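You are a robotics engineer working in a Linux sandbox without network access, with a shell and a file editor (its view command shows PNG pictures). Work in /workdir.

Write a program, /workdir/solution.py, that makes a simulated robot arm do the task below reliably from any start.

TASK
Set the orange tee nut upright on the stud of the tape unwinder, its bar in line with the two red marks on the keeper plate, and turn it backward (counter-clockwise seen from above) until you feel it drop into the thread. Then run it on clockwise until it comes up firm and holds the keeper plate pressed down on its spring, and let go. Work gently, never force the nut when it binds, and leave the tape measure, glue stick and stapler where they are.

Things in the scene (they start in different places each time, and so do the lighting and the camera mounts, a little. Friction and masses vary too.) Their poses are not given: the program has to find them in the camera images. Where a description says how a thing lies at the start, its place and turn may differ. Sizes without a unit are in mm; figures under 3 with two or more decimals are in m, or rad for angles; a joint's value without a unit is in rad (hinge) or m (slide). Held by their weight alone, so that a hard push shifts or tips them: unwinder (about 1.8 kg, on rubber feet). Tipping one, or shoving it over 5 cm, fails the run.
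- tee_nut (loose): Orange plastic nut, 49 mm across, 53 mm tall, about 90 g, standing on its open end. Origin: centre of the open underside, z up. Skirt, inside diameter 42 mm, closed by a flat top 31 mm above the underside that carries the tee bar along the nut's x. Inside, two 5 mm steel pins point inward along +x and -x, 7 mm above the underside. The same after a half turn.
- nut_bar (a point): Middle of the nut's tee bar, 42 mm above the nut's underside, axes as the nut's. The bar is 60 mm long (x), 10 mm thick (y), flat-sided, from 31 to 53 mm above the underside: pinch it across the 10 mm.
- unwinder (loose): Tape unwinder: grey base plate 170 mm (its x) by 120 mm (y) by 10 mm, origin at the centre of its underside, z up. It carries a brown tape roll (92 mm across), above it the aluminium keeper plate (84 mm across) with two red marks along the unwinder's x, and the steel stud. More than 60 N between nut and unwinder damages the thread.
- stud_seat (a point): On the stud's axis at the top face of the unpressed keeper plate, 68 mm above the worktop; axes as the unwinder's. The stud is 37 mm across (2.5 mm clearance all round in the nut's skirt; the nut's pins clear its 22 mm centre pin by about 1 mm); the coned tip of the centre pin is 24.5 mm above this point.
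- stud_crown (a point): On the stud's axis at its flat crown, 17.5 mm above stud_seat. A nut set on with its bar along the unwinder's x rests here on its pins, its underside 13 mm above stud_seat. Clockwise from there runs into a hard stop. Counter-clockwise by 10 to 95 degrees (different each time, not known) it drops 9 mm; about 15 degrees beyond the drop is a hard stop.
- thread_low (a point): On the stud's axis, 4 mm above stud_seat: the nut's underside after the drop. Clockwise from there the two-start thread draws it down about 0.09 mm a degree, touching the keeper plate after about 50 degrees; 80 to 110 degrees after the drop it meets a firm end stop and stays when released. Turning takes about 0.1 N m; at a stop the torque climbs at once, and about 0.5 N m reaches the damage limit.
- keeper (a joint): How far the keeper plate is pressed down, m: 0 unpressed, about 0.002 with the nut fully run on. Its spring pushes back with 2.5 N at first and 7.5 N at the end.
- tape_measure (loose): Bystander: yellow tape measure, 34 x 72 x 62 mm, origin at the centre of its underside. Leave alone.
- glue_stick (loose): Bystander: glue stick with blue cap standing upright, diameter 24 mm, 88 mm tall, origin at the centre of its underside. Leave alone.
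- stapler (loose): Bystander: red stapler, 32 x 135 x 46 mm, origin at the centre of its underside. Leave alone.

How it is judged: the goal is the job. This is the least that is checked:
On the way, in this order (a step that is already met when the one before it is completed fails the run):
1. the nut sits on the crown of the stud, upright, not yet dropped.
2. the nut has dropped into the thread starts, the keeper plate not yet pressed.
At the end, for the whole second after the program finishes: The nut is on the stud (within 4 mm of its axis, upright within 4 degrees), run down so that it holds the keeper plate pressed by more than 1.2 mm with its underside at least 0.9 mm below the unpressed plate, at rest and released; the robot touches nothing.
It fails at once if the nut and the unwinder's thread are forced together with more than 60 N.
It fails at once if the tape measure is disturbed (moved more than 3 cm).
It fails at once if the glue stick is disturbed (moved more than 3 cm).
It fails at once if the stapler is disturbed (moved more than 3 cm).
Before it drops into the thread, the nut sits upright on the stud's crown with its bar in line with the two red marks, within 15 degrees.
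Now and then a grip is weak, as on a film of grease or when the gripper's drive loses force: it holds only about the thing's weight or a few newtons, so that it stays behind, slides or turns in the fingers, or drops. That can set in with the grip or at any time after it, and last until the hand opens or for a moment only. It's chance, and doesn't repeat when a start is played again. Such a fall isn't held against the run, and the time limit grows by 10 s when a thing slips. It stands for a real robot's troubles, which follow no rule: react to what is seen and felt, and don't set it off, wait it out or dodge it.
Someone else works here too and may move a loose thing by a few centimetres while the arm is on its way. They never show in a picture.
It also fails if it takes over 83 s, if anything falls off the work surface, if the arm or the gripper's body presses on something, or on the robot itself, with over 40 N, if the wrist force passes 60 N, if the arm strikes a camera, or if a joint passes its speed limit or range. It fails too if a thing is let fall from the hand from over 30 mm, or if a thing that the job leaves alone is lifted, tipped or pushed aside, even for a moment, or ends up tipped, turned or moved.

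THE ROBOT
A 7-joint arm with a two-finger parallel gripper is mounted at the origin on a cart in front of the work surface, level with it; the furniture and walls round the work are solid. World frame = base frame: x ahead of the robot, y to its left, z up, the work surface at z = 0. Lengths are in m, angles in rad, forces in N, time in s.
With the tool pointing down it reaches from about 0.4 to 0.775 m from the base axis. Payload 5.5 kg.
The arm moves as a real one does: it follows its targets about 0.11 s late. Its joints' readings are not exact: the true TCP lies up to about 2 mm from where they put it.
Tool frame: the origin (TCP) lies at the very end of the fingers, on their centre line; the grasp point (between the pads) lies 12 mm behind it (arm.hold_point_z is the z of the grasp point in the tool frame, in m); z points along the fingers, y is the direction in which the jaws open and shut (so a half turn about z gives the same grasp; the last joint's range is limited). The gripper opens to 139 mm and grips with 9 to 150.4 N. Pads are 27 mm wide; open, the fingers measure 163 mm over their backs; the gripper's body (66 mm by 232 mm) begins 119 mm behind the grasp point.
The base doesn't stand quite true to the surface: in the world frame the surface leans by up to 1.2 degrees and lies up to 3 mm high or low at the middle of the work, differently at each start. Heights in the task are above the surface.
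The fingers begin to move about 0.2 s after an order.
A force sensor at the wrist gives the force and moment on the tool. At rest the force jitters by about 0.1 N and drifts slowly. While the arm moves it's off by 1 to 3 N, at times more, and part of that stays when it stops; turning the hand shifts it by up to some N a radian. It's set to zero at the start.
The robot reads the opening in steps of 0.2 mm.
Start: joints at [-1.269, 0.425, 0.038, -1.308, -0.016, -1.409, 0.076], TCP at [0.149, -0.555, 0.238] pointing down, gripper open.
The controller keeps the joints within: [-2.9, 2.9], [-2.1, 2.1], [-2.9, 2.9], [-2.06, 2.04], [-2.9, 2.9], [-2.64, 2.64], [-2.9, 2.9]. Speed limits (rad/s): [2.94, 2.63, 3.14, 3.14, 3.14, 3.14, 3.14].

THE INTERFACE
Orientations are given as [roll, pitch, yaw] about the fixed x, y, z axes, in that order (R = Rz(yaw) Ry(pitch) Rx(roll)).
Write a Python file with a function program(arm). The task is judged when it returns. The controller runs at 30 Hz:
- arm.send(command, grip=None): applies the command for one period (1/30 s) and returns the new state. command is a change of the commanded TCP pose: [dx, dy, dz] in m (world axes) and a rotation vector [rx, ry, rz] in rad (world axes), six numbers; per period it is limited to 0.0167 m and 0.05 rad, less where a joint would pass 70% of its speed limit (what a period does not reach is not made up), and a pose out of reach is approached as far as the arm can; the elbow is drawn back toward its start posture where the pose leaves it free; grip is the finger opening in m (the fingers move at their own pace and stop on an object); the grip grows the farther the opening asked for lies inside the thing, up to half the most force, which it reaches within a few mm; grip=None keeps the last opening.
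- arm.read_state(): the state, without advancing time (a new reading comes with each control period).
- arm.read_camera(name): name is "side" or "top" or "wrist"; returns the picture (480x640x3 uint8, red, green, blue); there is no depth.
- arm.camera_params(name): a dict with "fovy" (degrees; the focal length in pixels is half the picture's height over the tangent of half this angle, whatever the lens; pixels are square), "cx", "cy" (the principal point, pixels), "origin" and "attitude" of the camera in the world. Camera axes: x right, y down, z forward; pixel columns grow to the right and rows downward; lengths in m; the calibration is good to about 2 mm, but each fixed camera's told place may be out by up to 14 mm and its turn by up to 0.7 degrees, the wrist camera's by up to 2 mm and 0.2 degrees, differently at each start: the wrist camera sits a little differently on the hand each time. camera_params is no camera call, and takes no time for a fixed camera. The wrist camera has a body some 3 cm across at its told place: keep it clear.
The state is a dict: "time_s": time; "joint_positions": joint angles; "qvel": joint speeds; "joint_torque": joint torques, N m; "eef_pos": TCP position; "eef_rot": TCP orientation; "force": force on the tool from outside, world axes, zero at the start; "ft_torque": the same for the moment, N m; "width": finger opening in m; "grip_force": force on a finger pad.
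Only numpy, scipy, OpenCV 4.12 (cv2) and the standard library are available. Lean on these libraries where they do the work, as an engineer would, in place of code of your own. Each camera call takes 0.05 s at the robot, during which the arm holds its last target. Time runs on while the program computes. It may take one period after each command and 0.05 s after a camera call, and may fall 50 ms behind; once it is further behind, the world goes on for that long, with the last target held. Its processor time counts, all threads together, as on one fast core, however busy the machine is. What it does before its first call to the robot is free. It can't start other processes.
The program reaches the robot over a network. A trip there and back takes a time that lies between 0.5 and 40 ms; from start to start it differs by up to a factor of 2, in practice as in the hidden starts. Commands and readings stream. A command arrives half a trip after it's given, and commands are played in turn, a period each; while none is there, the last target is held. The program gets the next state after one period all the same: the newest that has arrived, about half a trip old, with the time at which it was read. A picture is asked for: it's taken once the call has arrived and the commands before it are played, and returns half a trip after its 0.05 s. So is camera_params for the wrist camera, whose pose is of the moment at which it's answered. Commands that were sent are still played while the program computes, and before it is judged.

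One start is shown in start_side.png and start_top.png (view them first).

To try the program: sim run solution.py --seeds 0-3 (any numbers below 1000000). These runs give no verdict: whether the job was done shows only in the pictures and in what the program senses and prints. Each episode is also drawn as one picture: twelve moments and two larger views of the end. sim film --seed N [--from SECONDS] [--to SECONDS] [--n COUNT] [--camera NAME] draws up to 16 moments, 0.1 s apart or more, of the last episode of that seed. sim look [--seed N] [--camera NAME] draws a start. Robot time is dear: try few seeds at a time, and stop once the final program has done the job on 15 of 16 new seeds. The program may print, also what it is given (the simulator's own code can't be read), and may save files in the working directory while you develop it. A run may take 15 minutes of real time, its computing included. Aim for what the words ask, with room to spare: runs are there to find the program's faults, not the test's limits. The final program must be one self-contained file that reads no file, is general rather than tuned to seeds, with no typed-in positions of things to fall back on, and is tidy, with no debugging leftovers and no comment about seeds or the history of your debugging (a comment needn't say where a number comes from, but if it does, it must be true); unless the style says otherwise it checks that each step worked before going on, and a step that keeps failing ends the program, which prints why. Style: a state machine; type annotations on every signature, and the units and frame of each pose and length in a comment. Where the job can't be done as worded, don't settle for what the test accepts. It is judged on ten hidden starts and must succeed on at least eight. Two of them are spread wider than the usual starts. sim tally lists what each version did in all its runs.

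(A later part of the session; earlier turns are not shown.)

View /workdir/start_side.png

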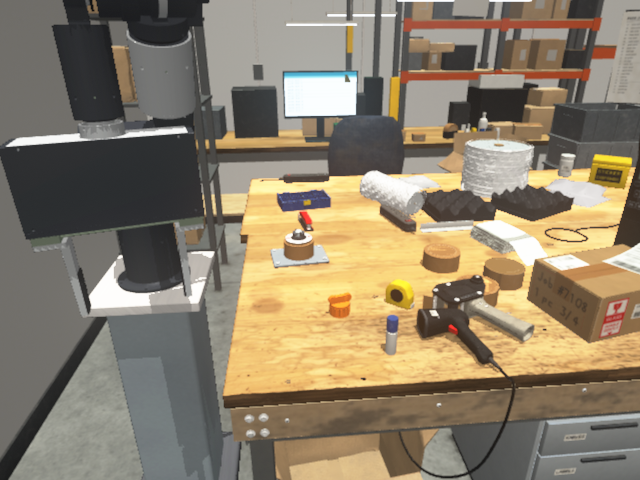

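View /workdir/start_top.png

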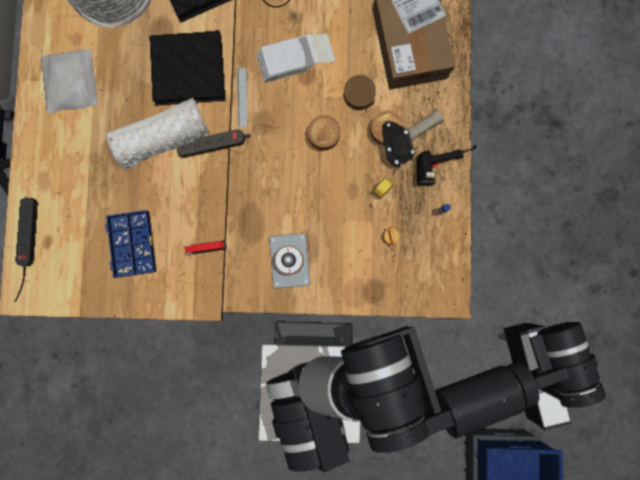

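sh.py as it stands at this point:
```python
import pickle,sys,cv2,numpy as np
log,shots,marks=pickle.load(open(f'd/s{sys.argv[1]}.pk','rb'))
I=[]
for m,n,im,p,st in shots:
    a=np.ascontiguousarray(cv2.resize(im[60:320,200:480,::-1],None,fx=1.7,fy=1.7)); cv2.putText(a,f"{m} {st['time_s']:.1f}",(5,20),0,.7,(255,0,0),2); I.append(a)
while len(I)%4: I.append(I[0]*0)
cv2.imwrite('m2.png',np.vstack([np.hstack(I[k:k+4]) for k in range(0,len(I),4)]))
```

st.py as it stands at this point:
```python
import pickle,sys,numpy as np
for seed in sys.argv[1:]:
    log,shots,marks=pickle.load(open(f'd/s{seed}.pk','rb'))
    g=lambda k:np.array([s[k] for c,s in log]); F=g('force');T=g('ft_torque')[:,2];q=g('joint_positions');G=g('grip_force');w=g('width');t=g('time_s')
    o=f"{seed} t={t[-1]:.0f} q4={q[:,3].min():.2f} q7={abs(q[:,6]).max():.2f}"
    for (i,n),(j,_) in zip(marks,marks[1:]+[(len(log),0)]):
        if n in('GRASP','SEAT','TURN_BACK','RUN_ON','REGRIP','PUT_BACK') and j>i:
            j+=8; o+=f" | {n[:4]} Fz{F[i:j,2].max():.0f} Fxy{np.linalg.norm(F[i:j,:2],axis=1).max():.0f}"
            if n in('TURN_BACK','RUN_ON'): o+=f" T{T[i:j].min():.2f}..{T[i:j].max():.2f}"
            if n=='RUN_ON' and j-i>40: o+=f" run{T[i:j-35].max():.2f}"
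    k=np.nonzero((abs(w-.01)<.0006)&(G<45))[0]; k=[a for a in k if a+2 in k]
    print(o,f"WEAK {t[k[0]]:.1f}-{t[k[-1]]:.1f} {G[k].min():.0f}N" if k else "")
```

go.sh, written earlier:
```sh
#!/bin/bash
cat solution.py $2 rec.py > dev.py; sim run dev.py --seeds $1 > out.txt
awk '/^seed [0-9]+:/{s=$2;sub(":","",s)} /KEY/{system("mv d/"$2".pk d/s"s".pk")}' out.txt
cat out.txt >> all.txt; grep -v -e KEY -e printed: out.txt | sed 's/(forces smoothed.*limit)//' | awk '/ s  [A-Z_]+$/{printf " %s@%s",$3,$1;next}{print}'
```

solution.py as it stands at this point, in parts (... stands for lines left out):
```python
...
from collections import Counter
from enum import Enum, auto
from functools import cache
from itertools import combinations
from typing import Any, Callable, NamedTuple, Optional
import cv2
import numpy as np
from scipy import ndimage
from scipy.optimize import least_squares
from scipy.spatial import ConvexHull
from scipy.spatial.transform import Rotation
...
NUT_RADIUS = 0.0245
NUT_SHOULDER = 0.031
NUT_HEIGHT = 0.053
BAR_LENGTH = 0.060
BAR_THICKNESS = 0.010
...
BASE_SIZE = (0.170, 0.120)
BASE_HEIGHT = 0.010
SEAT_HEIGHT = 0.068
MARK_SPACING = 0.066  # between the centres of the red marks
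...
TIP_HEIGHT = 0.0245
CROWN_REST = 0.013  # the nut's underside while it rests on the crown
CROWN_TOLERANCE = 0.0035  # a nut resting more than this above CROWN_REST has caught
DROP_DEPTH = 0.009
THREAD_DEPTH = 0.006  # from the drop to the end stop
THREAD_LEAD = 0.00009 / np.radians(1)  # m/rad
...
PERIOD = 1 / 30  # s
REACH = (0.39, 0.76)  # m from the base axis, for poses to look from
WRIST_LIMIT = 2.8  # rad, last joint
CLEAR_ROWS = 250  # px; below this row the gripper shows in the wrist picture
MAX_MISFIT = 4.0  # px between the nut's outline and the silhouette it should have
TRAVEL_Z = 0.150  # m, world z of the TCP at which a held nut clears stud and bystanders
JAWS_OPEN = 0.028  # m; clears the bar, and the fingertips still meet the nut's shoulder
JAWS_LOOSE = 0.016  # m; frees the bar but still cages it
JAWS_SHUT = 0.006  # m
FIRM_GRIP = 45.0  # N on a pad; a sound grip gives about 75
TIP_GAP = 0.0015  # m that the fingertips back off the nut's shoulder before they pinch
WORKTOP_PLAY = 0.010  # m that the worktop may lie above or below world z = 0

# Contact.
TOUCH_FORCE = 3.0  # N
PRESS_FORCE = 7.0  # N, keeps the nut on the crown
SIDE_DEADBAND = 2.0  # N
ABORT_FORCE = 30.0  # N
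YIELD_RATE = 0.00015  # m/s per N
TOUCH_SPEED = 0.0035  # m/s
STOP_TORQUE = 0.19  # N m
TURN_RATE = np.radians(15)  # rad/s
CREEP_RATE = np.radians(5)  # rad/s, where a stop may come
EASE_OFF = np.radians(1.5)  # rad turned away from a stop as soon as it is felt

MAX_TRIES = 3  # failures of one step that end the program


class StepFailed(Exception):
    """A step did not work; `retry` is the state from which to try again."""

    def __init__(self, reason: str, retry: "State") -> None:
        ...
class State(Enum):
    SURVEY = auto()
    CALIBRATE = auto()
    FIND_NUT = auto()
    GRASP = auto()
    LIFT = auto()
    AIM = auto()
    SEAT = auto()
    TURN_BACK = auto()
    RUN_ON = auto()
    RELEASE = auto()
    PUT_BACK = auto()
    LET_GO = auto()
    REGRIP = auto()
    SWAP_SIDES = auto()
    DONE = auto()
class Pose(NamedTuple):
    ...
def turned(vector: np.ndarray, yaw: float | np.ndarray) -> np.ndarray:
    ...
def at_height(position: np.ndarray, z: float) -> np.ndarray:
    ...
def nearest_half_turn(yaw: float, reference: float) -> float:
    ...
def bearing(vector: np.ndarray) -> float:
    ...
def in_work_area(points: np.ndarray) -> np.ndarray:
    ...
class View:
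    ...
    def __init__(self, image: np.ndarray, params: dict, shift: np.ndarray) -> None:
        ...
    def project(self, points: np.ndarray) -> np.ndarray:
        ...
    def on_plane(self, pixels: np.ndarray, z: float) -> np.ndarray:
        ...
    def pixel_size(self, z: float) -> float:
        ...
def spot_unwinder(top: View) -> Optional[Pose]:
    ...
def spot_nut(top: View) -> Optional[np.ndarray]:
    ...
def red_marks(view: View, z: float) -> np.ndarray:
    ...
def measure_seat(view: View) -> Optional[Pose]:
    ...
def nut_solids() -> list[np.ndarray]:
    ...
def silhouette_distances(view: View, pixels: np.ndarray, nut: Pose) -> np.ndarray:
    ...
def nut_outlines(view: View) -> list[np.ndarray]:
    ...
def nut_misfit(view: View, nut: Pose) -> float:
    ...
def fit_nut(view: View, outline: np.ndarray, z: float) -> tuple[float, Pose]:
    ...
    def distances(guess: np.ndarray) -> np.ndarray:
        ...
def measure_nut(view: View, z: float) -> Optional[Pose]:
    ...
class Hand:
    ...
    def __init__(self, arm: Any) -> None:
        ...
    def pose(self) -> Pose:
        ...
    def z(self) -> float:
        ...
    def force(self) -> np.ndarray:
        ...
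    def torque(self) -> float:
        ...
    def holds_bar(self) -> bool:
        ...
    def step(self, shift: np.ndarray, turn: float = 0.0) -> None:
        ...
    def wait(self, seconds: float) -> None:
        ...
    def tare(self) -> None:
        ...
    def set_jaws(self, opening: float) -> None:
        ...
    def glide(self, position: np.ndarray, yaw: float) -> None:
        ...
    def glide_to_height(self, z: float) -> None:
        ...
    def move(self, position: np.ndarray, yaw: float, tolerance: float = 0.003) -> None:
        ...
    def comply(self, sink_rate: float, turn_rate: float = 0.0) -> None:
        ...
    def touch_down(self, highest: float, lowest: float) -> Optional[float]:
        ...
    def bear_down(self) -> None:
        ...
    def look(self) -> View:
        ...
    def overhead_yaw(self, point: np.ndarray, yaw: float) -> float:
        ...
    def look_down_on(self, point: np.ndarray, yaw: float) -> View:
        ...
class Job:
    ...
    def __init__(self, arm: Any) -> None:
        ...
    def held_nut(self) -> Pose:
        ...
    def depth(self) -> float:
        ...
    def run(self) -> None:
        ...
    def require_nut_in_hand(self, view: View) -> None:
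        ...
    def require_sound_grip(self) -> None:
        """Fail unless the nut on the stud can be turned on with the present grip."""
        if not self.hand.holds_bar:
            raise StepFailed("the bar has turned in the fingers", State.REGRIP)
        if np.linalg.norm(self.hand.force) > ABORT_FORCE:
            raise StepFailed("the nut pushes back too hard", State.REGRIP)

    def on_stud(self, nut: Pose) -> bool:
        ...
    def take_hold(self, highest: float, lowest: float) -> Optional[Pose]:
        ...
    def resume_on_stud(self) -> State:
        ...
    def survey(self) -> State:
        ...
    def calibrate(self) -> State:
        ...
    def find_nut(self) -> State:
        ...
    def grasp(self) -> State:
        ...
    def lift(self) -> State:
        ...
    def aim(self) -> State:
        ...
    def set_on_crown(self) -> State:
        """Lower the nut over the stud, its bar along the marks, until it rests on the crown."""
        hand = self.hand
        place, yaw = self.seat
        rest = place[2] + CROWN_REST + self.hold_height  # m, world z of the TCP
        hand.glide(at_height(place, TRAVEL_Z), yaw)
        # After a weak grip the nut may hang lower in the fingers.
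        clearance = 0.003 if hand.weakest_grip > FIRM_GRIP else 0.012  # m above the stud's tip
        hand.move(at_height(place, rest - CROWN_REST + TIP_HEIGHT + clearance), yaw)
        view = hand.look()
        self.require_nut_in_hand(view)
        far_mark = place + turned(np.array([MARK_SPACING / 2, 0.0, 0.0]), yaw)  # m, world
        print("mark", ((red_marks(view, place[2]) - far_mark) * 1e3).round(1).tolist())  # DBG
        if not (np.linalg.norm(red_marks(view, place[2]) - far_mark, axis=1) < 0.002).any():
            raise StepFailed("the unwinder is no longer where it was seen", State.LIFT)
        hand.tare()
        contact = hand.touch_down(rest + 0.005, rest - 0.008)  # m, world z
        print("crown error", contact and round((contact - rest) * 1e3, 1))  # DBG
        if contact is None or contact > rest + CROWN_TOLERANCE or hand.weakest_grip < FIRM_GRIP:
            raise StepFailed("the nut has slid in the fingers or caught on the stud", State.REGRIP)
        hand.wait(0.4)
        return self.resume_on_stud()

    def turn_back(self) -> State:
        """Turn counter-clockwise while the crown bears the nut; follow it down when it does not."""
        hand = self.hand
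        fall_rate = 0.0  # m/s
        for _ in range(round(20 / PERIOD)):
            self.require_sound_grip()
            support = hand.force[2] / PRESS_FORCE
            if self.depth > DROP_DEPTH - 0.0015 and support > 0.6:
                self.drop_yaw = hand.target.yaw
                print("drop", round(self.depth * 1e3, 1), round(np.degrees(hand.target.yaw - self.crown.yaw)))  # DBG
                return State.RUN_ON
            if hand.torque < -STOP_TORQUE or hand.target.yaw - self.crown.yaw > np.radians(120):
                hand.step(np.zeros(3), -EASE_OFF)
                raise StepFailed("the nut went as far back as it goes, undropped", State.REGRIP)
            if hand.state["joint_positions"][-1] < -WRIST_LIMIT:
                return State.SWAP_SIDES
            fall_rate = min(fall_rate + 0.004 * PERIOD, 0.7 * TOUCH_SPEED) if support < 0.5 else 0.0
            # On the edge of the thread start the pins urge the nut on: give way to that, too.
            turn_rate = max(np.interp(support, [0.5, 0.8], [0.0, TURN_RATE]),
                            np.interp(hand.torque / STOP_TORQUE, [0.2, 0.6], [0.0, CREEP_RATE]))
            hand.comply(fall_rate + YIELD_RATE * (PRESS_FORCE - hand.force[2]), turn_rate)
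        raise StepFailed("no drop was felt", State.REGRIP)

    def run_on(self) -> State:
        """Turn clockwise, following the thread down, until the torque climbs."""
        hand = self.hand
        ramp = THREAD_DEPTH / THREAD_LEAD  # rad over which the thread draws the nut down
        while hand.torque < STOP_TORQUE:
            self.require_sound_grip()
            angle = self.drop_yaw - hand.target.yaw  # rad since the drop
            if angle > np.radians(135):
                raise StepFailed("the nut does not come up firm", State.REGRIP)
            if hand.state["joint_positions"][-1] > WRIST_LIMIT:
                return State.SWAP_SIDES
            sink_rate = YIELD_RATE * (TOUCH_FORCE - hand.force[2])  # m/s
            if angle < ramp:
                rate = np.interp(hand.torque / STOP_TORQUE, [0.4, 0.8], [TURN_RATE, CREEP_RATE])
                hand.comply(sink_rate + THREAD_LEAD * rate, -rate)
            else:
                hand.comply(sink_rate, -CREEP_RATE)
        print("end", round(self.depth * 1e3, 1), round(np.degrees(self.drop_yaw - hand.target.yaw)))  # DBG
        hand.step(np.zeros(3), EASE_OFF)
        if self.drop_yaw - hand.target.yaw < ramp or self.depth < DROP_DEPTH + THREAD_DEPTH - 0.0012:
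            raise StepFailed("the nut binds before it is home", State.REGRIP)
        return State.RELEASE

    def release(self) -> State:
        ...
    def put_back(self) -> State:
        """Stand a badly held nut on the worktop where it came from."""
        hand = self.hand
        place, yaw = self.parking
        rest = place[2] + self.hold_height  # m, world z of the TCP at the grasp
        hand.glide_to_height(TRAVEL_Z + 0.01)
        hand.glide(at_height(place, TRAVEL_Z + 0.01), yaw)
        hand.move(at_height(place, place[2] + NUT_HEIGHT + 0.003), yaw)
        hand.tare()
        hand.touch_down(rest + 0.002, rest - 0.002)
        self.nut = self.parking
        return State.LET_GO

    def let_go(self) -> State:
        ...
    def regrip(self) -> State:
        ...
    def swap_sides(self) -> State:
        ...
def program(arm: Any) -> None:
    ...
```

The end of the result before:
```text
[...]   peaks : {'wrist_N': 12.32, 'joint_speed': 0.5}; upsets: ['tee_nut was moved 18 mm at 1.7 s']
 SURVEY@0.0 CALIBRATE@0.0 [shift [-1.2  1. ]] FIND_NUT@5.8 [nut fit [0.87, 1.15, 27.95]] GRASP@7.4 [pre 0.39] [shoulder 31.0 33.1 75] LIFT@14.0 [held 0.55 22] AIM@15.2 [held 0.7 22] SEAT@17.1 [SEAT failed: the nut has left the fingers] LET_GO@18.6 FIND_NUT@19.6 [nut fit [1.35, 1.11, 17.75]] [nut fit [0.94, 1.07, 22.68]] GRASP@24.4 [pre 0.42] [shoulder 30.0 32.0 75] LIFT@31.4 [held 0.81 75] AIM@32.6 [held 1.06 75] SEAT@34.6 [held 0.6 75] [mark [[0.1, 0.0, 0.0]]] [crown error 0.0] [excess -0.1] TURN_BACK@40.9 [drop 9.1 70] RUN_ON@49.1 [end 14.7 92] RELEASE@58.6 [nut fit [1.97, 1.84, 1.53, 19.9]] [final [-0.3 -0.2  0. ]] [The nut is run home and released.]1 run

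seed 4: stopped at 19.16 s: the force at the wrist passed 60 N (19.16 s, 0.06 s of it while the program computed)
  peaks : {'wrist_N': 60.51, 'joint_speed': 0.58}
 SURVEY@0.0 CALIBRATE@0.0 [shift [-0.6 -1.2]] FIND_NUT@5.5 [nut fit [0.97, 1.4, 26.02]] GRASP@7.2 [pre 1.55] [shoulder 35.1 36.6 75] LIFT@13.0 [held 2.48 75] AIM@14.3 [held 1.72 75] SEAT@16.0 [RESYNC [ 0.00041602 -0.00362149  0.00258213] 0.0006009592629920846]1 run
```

```bash
cd /workdir; sim film --seed 4 --from 16.5 --to 19 --n 8 --camera wrist | tee o; cp $(cut -d' ' -f2 o | tail -1) m.png 2>/dev/null || cp $(grep -o '/workdir.*png' o) m.png; python3 sh.py 30;  python3 - <<'E'
import pickle,numpy as np
np.set_printoptions(precision=1,suppress=True,linewidth=200)
log=pickle.load(open('/workdir/d/s4.pk','rb'))[0]
for c,s in log[::4]:
    if 16.6<s['time_s']: print(round(s['time_s'],2),s['eef_pos']*1e3,s['force'],round(s['width']*1e3,1),round(s['grip_force']))
E
```

View /workdir/m.png

View /workdir/m2.png

```text
picture: /workdir/pics/part_0_4.png
16.67 [519.2  31.3 150.5] [ 0.9 -0.9 -1.5] 9.8 75
16.8 [538.1  29.7 149.4] [ 1.  -0.3 -0.4] 9.8 75
16.93 [552.4  28.4 148.5] [ 2.2 -0.  -0.6] 9.8 75
17.07 [557.6  27.9 148.3] [ 1.8 -0.2 -1.2] 9.8 75
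17.2 [558.3  28.5 146. ] [ 0.9 -0.   1.6] 10.2 0
17.33 [558.4  29.  137.4] [0.7 0.4 0.3] 10.7 0
17.47 [558.2  26.1 131. ] [-7.8 -7.5 52.7] 7.4 35
17.6 [558.4  24.8 130.6] [-9.6 -6.7 57. ] 6.8 41
17.73 [558.5  24.9 130.7] [-9.7 -6.4 56.3] 6.8 41
17.87 [558.5  24.9 130.7] [-10.   -6.3  56.1] 6.8 41
18.0 [558.5  24.9 130.7] [-10.   -6.2  56.5] 6.8 41
18.13 [558.5  24.9 130.7] [-10.   -6.3  56.3] 6.8 41
18.27 [558.5  24.9 130.7] [-9.9 -6.4 56.5] 6.8 41
18.4 [558.5  24.9 130.7] [-10.   -6.3  56.6] 6.8 41
18.53 [558.5  24.9 130.7] [-9.8 -6.4 56.6] 6.8 41
18.67 [558.5  24.9 130.7] [-10.   -6.2  56.6] 6.8 41
18.8 [558.5  24.9 130.7] [-9.9 -6.4 56.6] 6.8 41
18.93 [558.5  24.9 130.7] [-10.   -6.5  56.6] 6.8 41
19.07 [558.5  25.  130.7] [-10.   -6.3  56.7] 6.8 41
```

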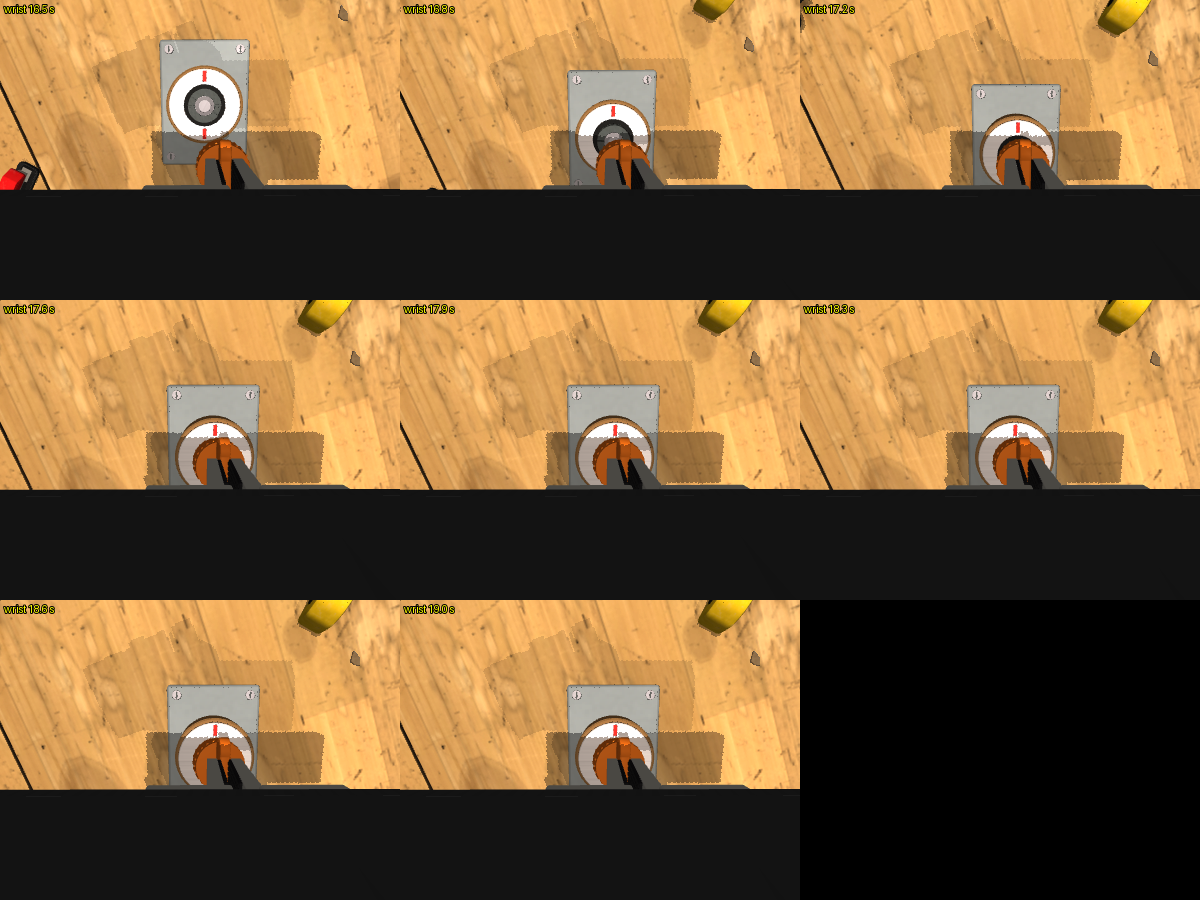

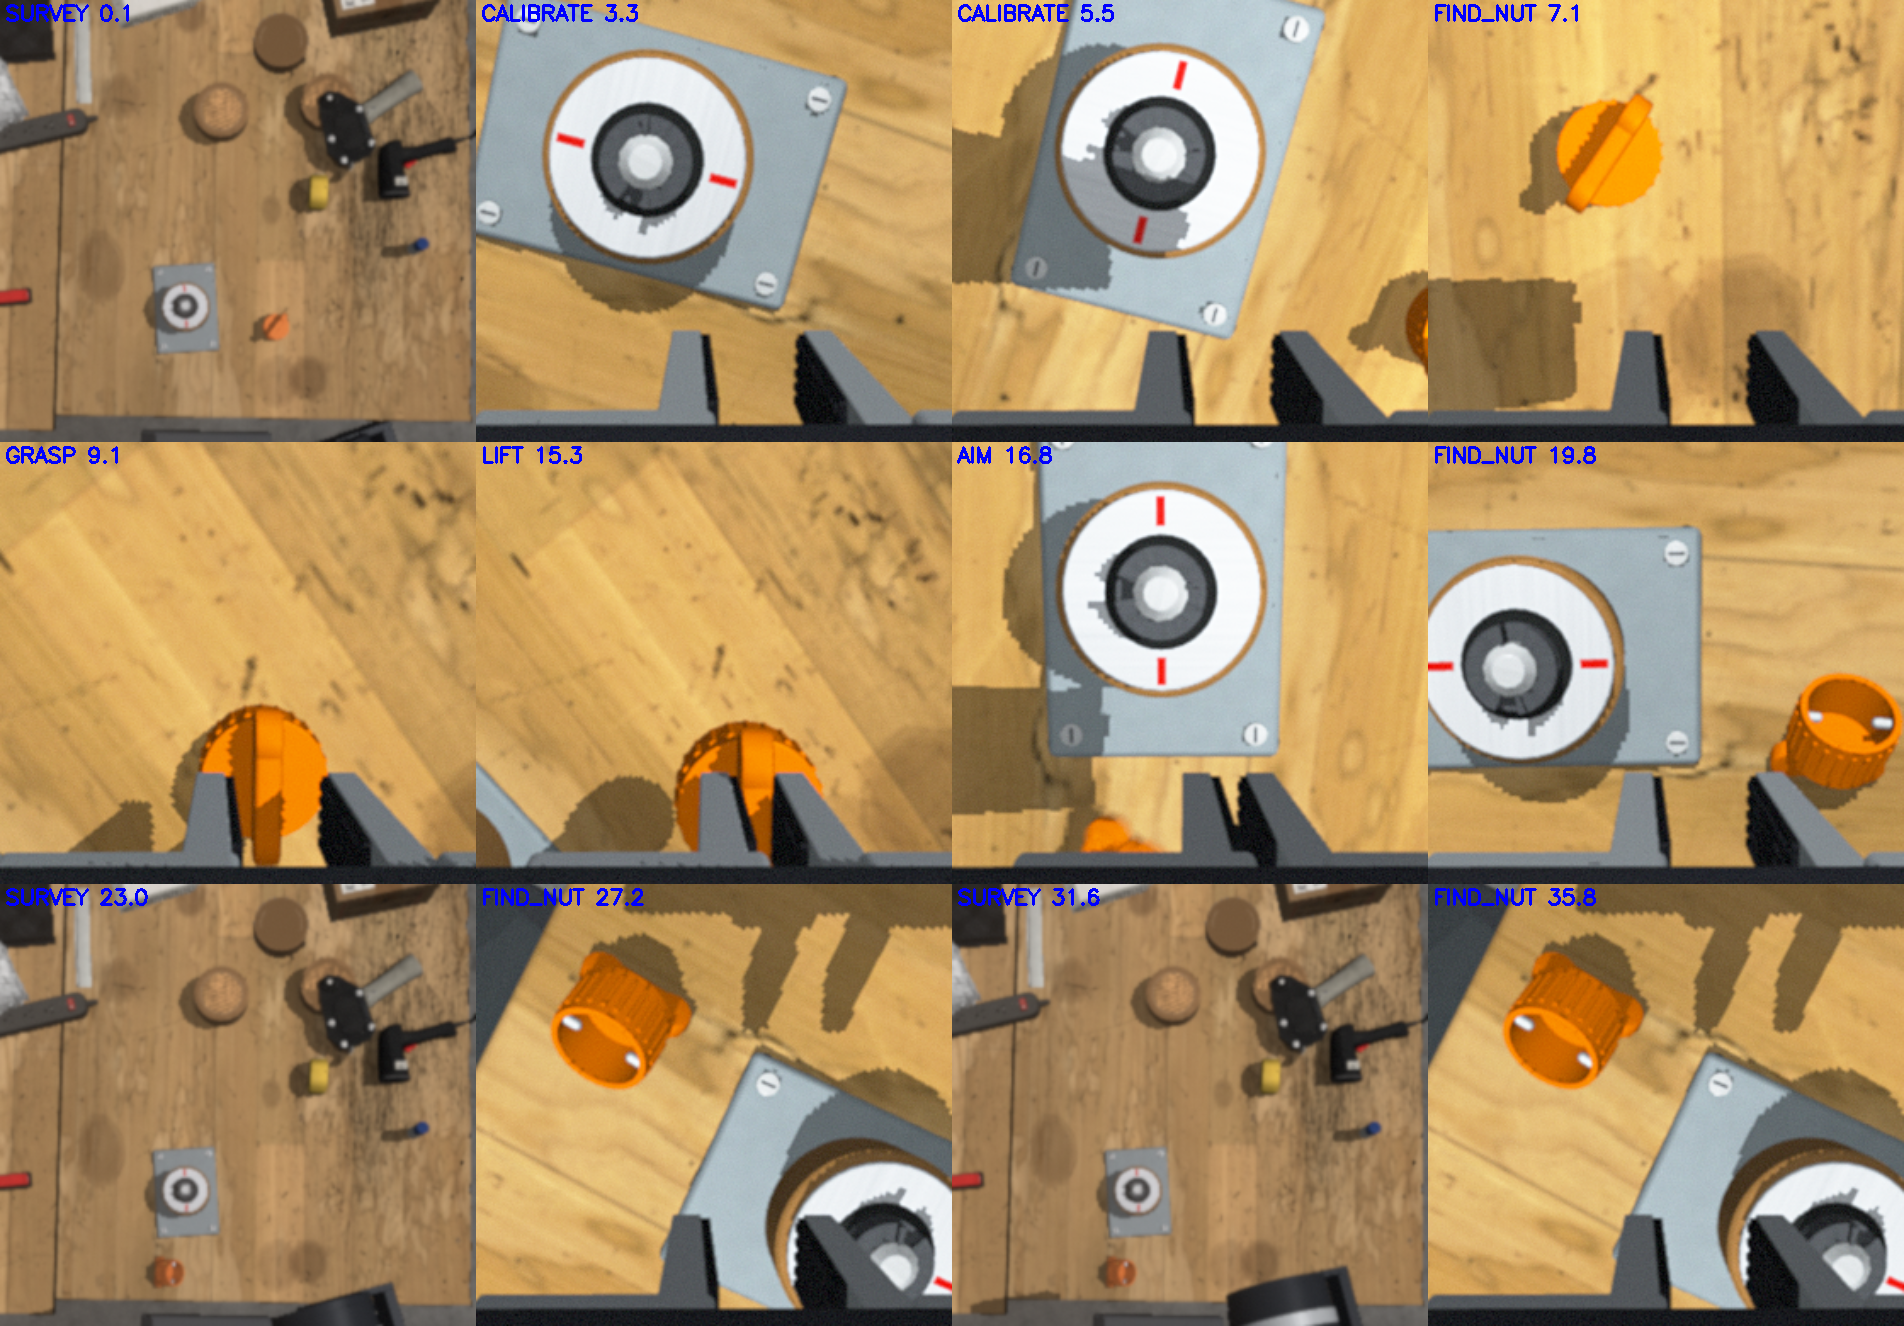

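```bash
cd /workdir; cat ed.py - > e3.py <<'E'
span("        hand.glide(at_height(place, TRAVEL_Z), yaw)\n","        view = hand.look()\n","        hand.move(at_height(place, TRAVEL_Z), yaw)\n")
rep("hand.touch_down(rest + 0.005,","hand.touch_down(rest + CROWN_TOLERANCE,")
rep("NUT_HEIGHT + 0.003)","NUT_HEIGHT + 0.005)")
rep("TIP_GAP = 0.0015","TIP_GAP = 0.0012")
rep("MAX_TRIES = 3","MAX_TRIES = 4")
rep('''        if not self.hand.holds_bar:
            raise StepFailed("the bar has turned in the fingers"''','''        if not self.hand.holds_bar or self.hand.weakest_grip < FIRM_GRIP:
            raise StepFailed("the grip on the bar has given way"''')
rep('''        if contact is None or contact > rest + CROWN_TOLERANCE or hand.weakest_grip < FIRM_GRIP:
''','''        self.require_sound_grip()
        if contact is None or contact > rest + CROWN_TOLERANCE:
''')
save()
E
python3 e3.py; (cat drop.py; echo "DELAYS=[4.9]") > x.py; ./go.sh 4 x.py
cat > x.py <<'E'

WRIST_LIMIT=0.7
_sw=Job.swap_sides
def sw(self):
    global WRIST_LIMIT
    WRIST_LIMIT=2.8; return _sw(self)
Job.swap_sides=sw
E
./go.sh 35 x.py; ./go.sh 40-45; python3 st.py 4 35 40 41 42 43 44 45
```

```text

seed 4: ran (54.06 s, 0.68 s of it while the program computed)
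  peaks : {'wrist_N': 15.61, 'joint_speed': 0.58}
 SURVEY@0.0 CALIBRATE@0.0 [shift [-0.6 -1.2]] FIND_NUT@5.5 [nut fit [0.97, 1.4, 26.02]] GRASP@7.2 [pre 1.58] [shoulder 35.1 36.5 75] LIFT@13.0 [held 2.42 75] AIM@14.3 [held 1.72 75] SEAT@16.1 [held 1.08 75] [mark [[0.2, 0.3, 0.0]]] [crown error None] [SEAT failed: the grip on the bar has given way] REGRIP@25.5 [weak at grip 15.171826029618387] [shoulder 92.5 93.8 14] [REGRIP failed: the jaws did not close on the bar] LET_GO@33.2 FIND_NUT@34.5 [nut fit [9.91, 16.03, 11.71, 24.4]] [nut fit [9.33, 17.36, 9.78, 23.35]] [FIND_NUT failed: no upright nut under the wrist camera] SURVEY@35.5 FIND_NUT@38.8 [nut fit [8.9, 17.22, 21.88]] [nut fit [7.1, 12.87, 18.71]] [FIND_NUT failed: no upright nut under the wrist camera] SURVEY@41.3 FIND_NUT@44.0 [nut fit [8.9, 13.52, 21.61]] [nut fit [7.15, 10.07, 18.89]] [FIND_NUT failed: no upright nut under the wrist camera] SURVEY@46.5 FIND_NUT@49.2 [nut fit [8.9, 9.75, 23.07]] [nut fit [7.12, 6.9, 19.04]] [FIND_NUT failed: no upright nut under the wrist camera] [Giving up: FIND_NUT failed 4 times.]1 run

seed 35: ran (56.42 s, 0.17 s of it while the program computed)
  peaks : {'wrist_N': 16.08, 'joint_speed': 0.52}; upsets: ['tee_nut was moved 22 mm at 1.0 s']
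 SURVEY@0.0 CALIBRATE@0.0 [shift [ 0.8 -1.2]] FIND_NUT@5.7 [nut fit [0.89, 1.2, 16.25]] GRASP@7.9 [pre 1.0] [shoulder 29.2 30.4 75] LIFT@15.1 [held 1.0 75] AIM@16.4 [held 1.38 75] SEAT@18.7 [held 0.81 75] [mark [[0.7, -0.4, 0.0]]] [crown error 2.0] [excess 1.9] TURN_BACK@25.9 [drop 8.9 27] RUN_ON@31.4 SWAP_SIDES@36.9 REGRIP@42.8 [shoulder 99.8 100.8 75] RUN_ON@48.5 [end 15.0 91] RELEASE@52.5 [nut fit [1.71, 36.37, 1.68, 1.43]] [final [0.6 0.7 0. ]] [The nut is run home and released.]1 run

seed 40: ran (49.71 s, 0.3 s of it while the program computed)
  peaks : {'wrist_N': 17.1, 'joint_speed': 0.5}
 SURVEY@0.0 CALIBRATE@0.0 [shift [ 0.2 -2.4]] FIND_NUT@5.9 [nut fit [1.38, 19.72, 1.77, 10.43]] [nut fit [1.19, 14.79, 1.83, 15.45]] GRASP@9.2 [pre 0.83] [shoulder 35.0 36.7 75] LIFT@14.7 [held 0.67 75] AIM@16.0 [held 2.01 75] SEAT@18.3 [held 0.77 75] [mark [[0.6, -0.3, 0.0]]] [crown error -1.0] [excess -1.1] TURN_BACK@27.8 [drop 8.9 70] RUN_ON@36.3 [end 14.7 92] RELEASE@45.7 [nut fit [2.16, 1.9, 23.82, 1.72]] [final [-0.8  0.6  0. ]] [The nut is run home and released.]
seed 41: ran (48.63 s, 0.17 s of it while the program computed)
  peaks : {'wrist_N': 15.95, 'joint_speed': 0.5}; upsets: ['tee_nut was moved 15 mm at 1.5 s']
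 SURVEY@0.0 CALIBRATE@0.0 [shift [-0.7 -0.8]] FIND_NUT@5.5 [nut fit [1.17, 1.63]] [nut fit [1.2, 1.51, 19.34]] GRASP@8.9 [pre 0.67] [shoulder 35.3 36.7 75] LIFT@14.2 [held 0.78 75] AIM@15.4 [held 1.13 75] SEAT@17.3 [held 0.73 75] [mark [[0.9, -0.3, 0.0]]] [crown error -3.4] [excess -3.6] TURN_BACK@26.5 [drop 8.7 80] RUN_ON@35.6 [end 15.0 90] RELEASE@44.8 [nut fit [2.02, 1.87, 19.34, 1.76]] [final [-0.7  0.6  0. ]] [The nut is run home and released.]
seed 42: ran (43.53 s, 0.15 s of it while the program computed)
  peaks : {'wrist_N': 13.33, 'joint_speed': 0.5}
 SURVEY@0.0 CALIBRATE@0.0 [shift [-0.5 -1.7]] FIND_NUT@5.8 [nut fit [1.06, 1.38]] GRASP@7.7 [pre 0.5] [shoulder 31.9 33.4 75] LIFT@13.9 [held 0.59 75] AIM@15.2 [held 2.11 75] SEAT@17.3 [held 0.84 75] [mark [[0.4, -0.6, 0.0]]] [crown error -0.7] [excess -0.7] TURN_BACK@24.7 [drop 8.9 27] RUN_ON@30.4 [end 14.7 91] RELEASE@39.6 [nut fit [21.05, 17.14, 9.55, 2.03, 24.05, 1.56]] [final [-0.4 -1.   0. ]] [The nut is run home and released.]
seed 43: ran (45.46 s, 0.22 s of it while the program computed)
  peaks : {'wrist_N': 13.13, 'joint_speed': 0.52}
 SURVEY@0.0 CALIBRATE@0.0 [shift [-1.9 -0.8]] FIND_NUT@5.5 [nut fit [1.21, 1.48, 18.24]] GRASP@7.5 [pre 0.86] [shoulder 34.4 36.1 75] LIFT@13.8 [held 2.59 75] AIM@15.1 [held 1.18 75] SEAT@16.9 [held 1.57 75] [mark [[0.3, -0.2, 0.0]]] [crown error -0.8] [excess -0.9] TURN_BACK@24.6 [drop 8.9 62] RUN_ON@32.1 [end 14.6 91] RELEASE@41.5 [nut fit [1.78, 1.63, 20.41, 1.49, 20.49]] [final [ 1. -0.  0.]] [The nut is run home and released.]
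seed 44: ran (45.3 s, 0.19 s of it while the program computed)
  peaks : {'wrist_N': 16.44, 'joint_speed': 0.49}
 SURVEY@0.0 CALIBRATE@0.0 [shift [ 0.5 -2.1]] FIND_NUT@5.9 [nut fit [1.06, 1.39, 22.07]] GRASP@7.7 [pre 0.55] [shoulder 31.6 33.0 75] LIFT@13.9 [held 0.97 75] AIM@15.2 [held 0.93 75] SEAT@17.1 [held 0.71 75] [mark [[0.7, -0.7, 0.0]]] [crown error -1.1] [excess -1.2] TURN_BACK@26.4 [drop 8.8 32] RUN_ON@32.0 [end 14.8 92] RELEASE@41.4 [nut fit [1.75, 1.62, 1.27, 19.05]] [final [-0.2 -0.7  0. ]] [The nut is run home and released.]
seed 45: ran (47.59 s, 0.09 s of it while the program computed)
  peaks : {'wrist_N': 20.57, 'joint_speed': 0.5}
 SURVEY@0.0 CALIBRATE@0.0 [shift [ 0.5 -0.7]] FIND_NUT@5.2 [nut fit [1.13, 1.46]] GRASP@6.8 [pre 1.03] [shoulder 33.3 34.4 75] LIFT@13.0 [held 1.65 28] AIM@14.3 [held 0.73 28] SEAT@15.9 [held 1.07 28] [mark [[0.9, -0.4, 0.0]]] [crown error 0.5] [SEAT failed: the grip on the bar has given way] REGRIP@23.0 [shoulder 114.3 115.2 75] [excess -0.3] TURN_BACK@27.3 [drop 9.0 56] RUN_ON@34.5 [end 14.7 91] RELEASE@43.8 [nut fit [1.78, 1.75, 1.43]] [final [ 2.  -0.7  0. ]] [The nut is run home and released.]6 run
4 t=53 q4=-1.95 q7=1.56 | GRAS Fz11 Fxy2 | SEAT Fz0 Fxy2 | REGR Fz20 Fxy13 WEAK 18.2-18.3 0N
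35 t=55 q4=-1.99 q7=2.37 | GRAS Fz18 Fxy4 | SEAT Fz9 Fxy2 | TURN Fz13 Fxy5 T-0.05..0.08 | RUN_ Fz13 Fxy2 T-0.01..0.05 run0.05 | REGR Fz6 Fxy3 | RUN_ Fz8 Fxy2 T0.00..0.27 run0.05 
40 t=48 q4=-1.71 q7=1.55 | GRAS Fz11 Fxy3 | SEAT Fz12 Fxy2 | TURN Fz17 Fxy5 T-0.05..0.07 | RUN_ Fz9 Fxy4 T-0.02..0.25 run0.11 
41 t=47 q4=-1.94 q7=1.57 | GRAS Fz10 Fxy2 | SEAT Fz6 Fxy2 | TURN Fz16 Fxy4 T-0.05..0.10 | RUN_ Fz8 Fxy6 T-0.01..0.22 run0.10 
42 t=42 q4=-1.88 q7=1.58 | GRAS Fz14 Fxy4 | SEAT Fz7 Fxy2 | TURN Fz13 Fxy2 T-0.03..0.18 | RUN_ Fz13 Fxy2 T-0.02..0.25 run0.09 
43 t=44 q4=-1.98 q7=1.76 | GRAS Fz15 Fxy2 | SEAT Fz9 Fxy3 | TURN Fz12 Fxy5 T-0.04..0.07 | RUN_ Fz12 Fxy6 T-0.02..0.25 run0.08 
44 t=44 q4=-1.84 q7=1.56 | GRAS Fz9 Fxy2 | SEAT Fz7 Fxy2 | TURN Fz17 Fxy5 T-0.03..0.13 | RUN_ Fz11 Fxy4 T-0.01..0.24 run0.09 
45 t=46 q4=-1.95 q7=1.57 | GRAS Fz11 Fxy4 | SEAT Fz3 Fxy2 | REGR Fz19 Fxy2 | TURN Fz21 Fxy4 T-0.05..0.12 | RUN_ Fz12 Fxy3 T-0.00..0.26 run0.10 WEAK 13.1-23.1 28N
```

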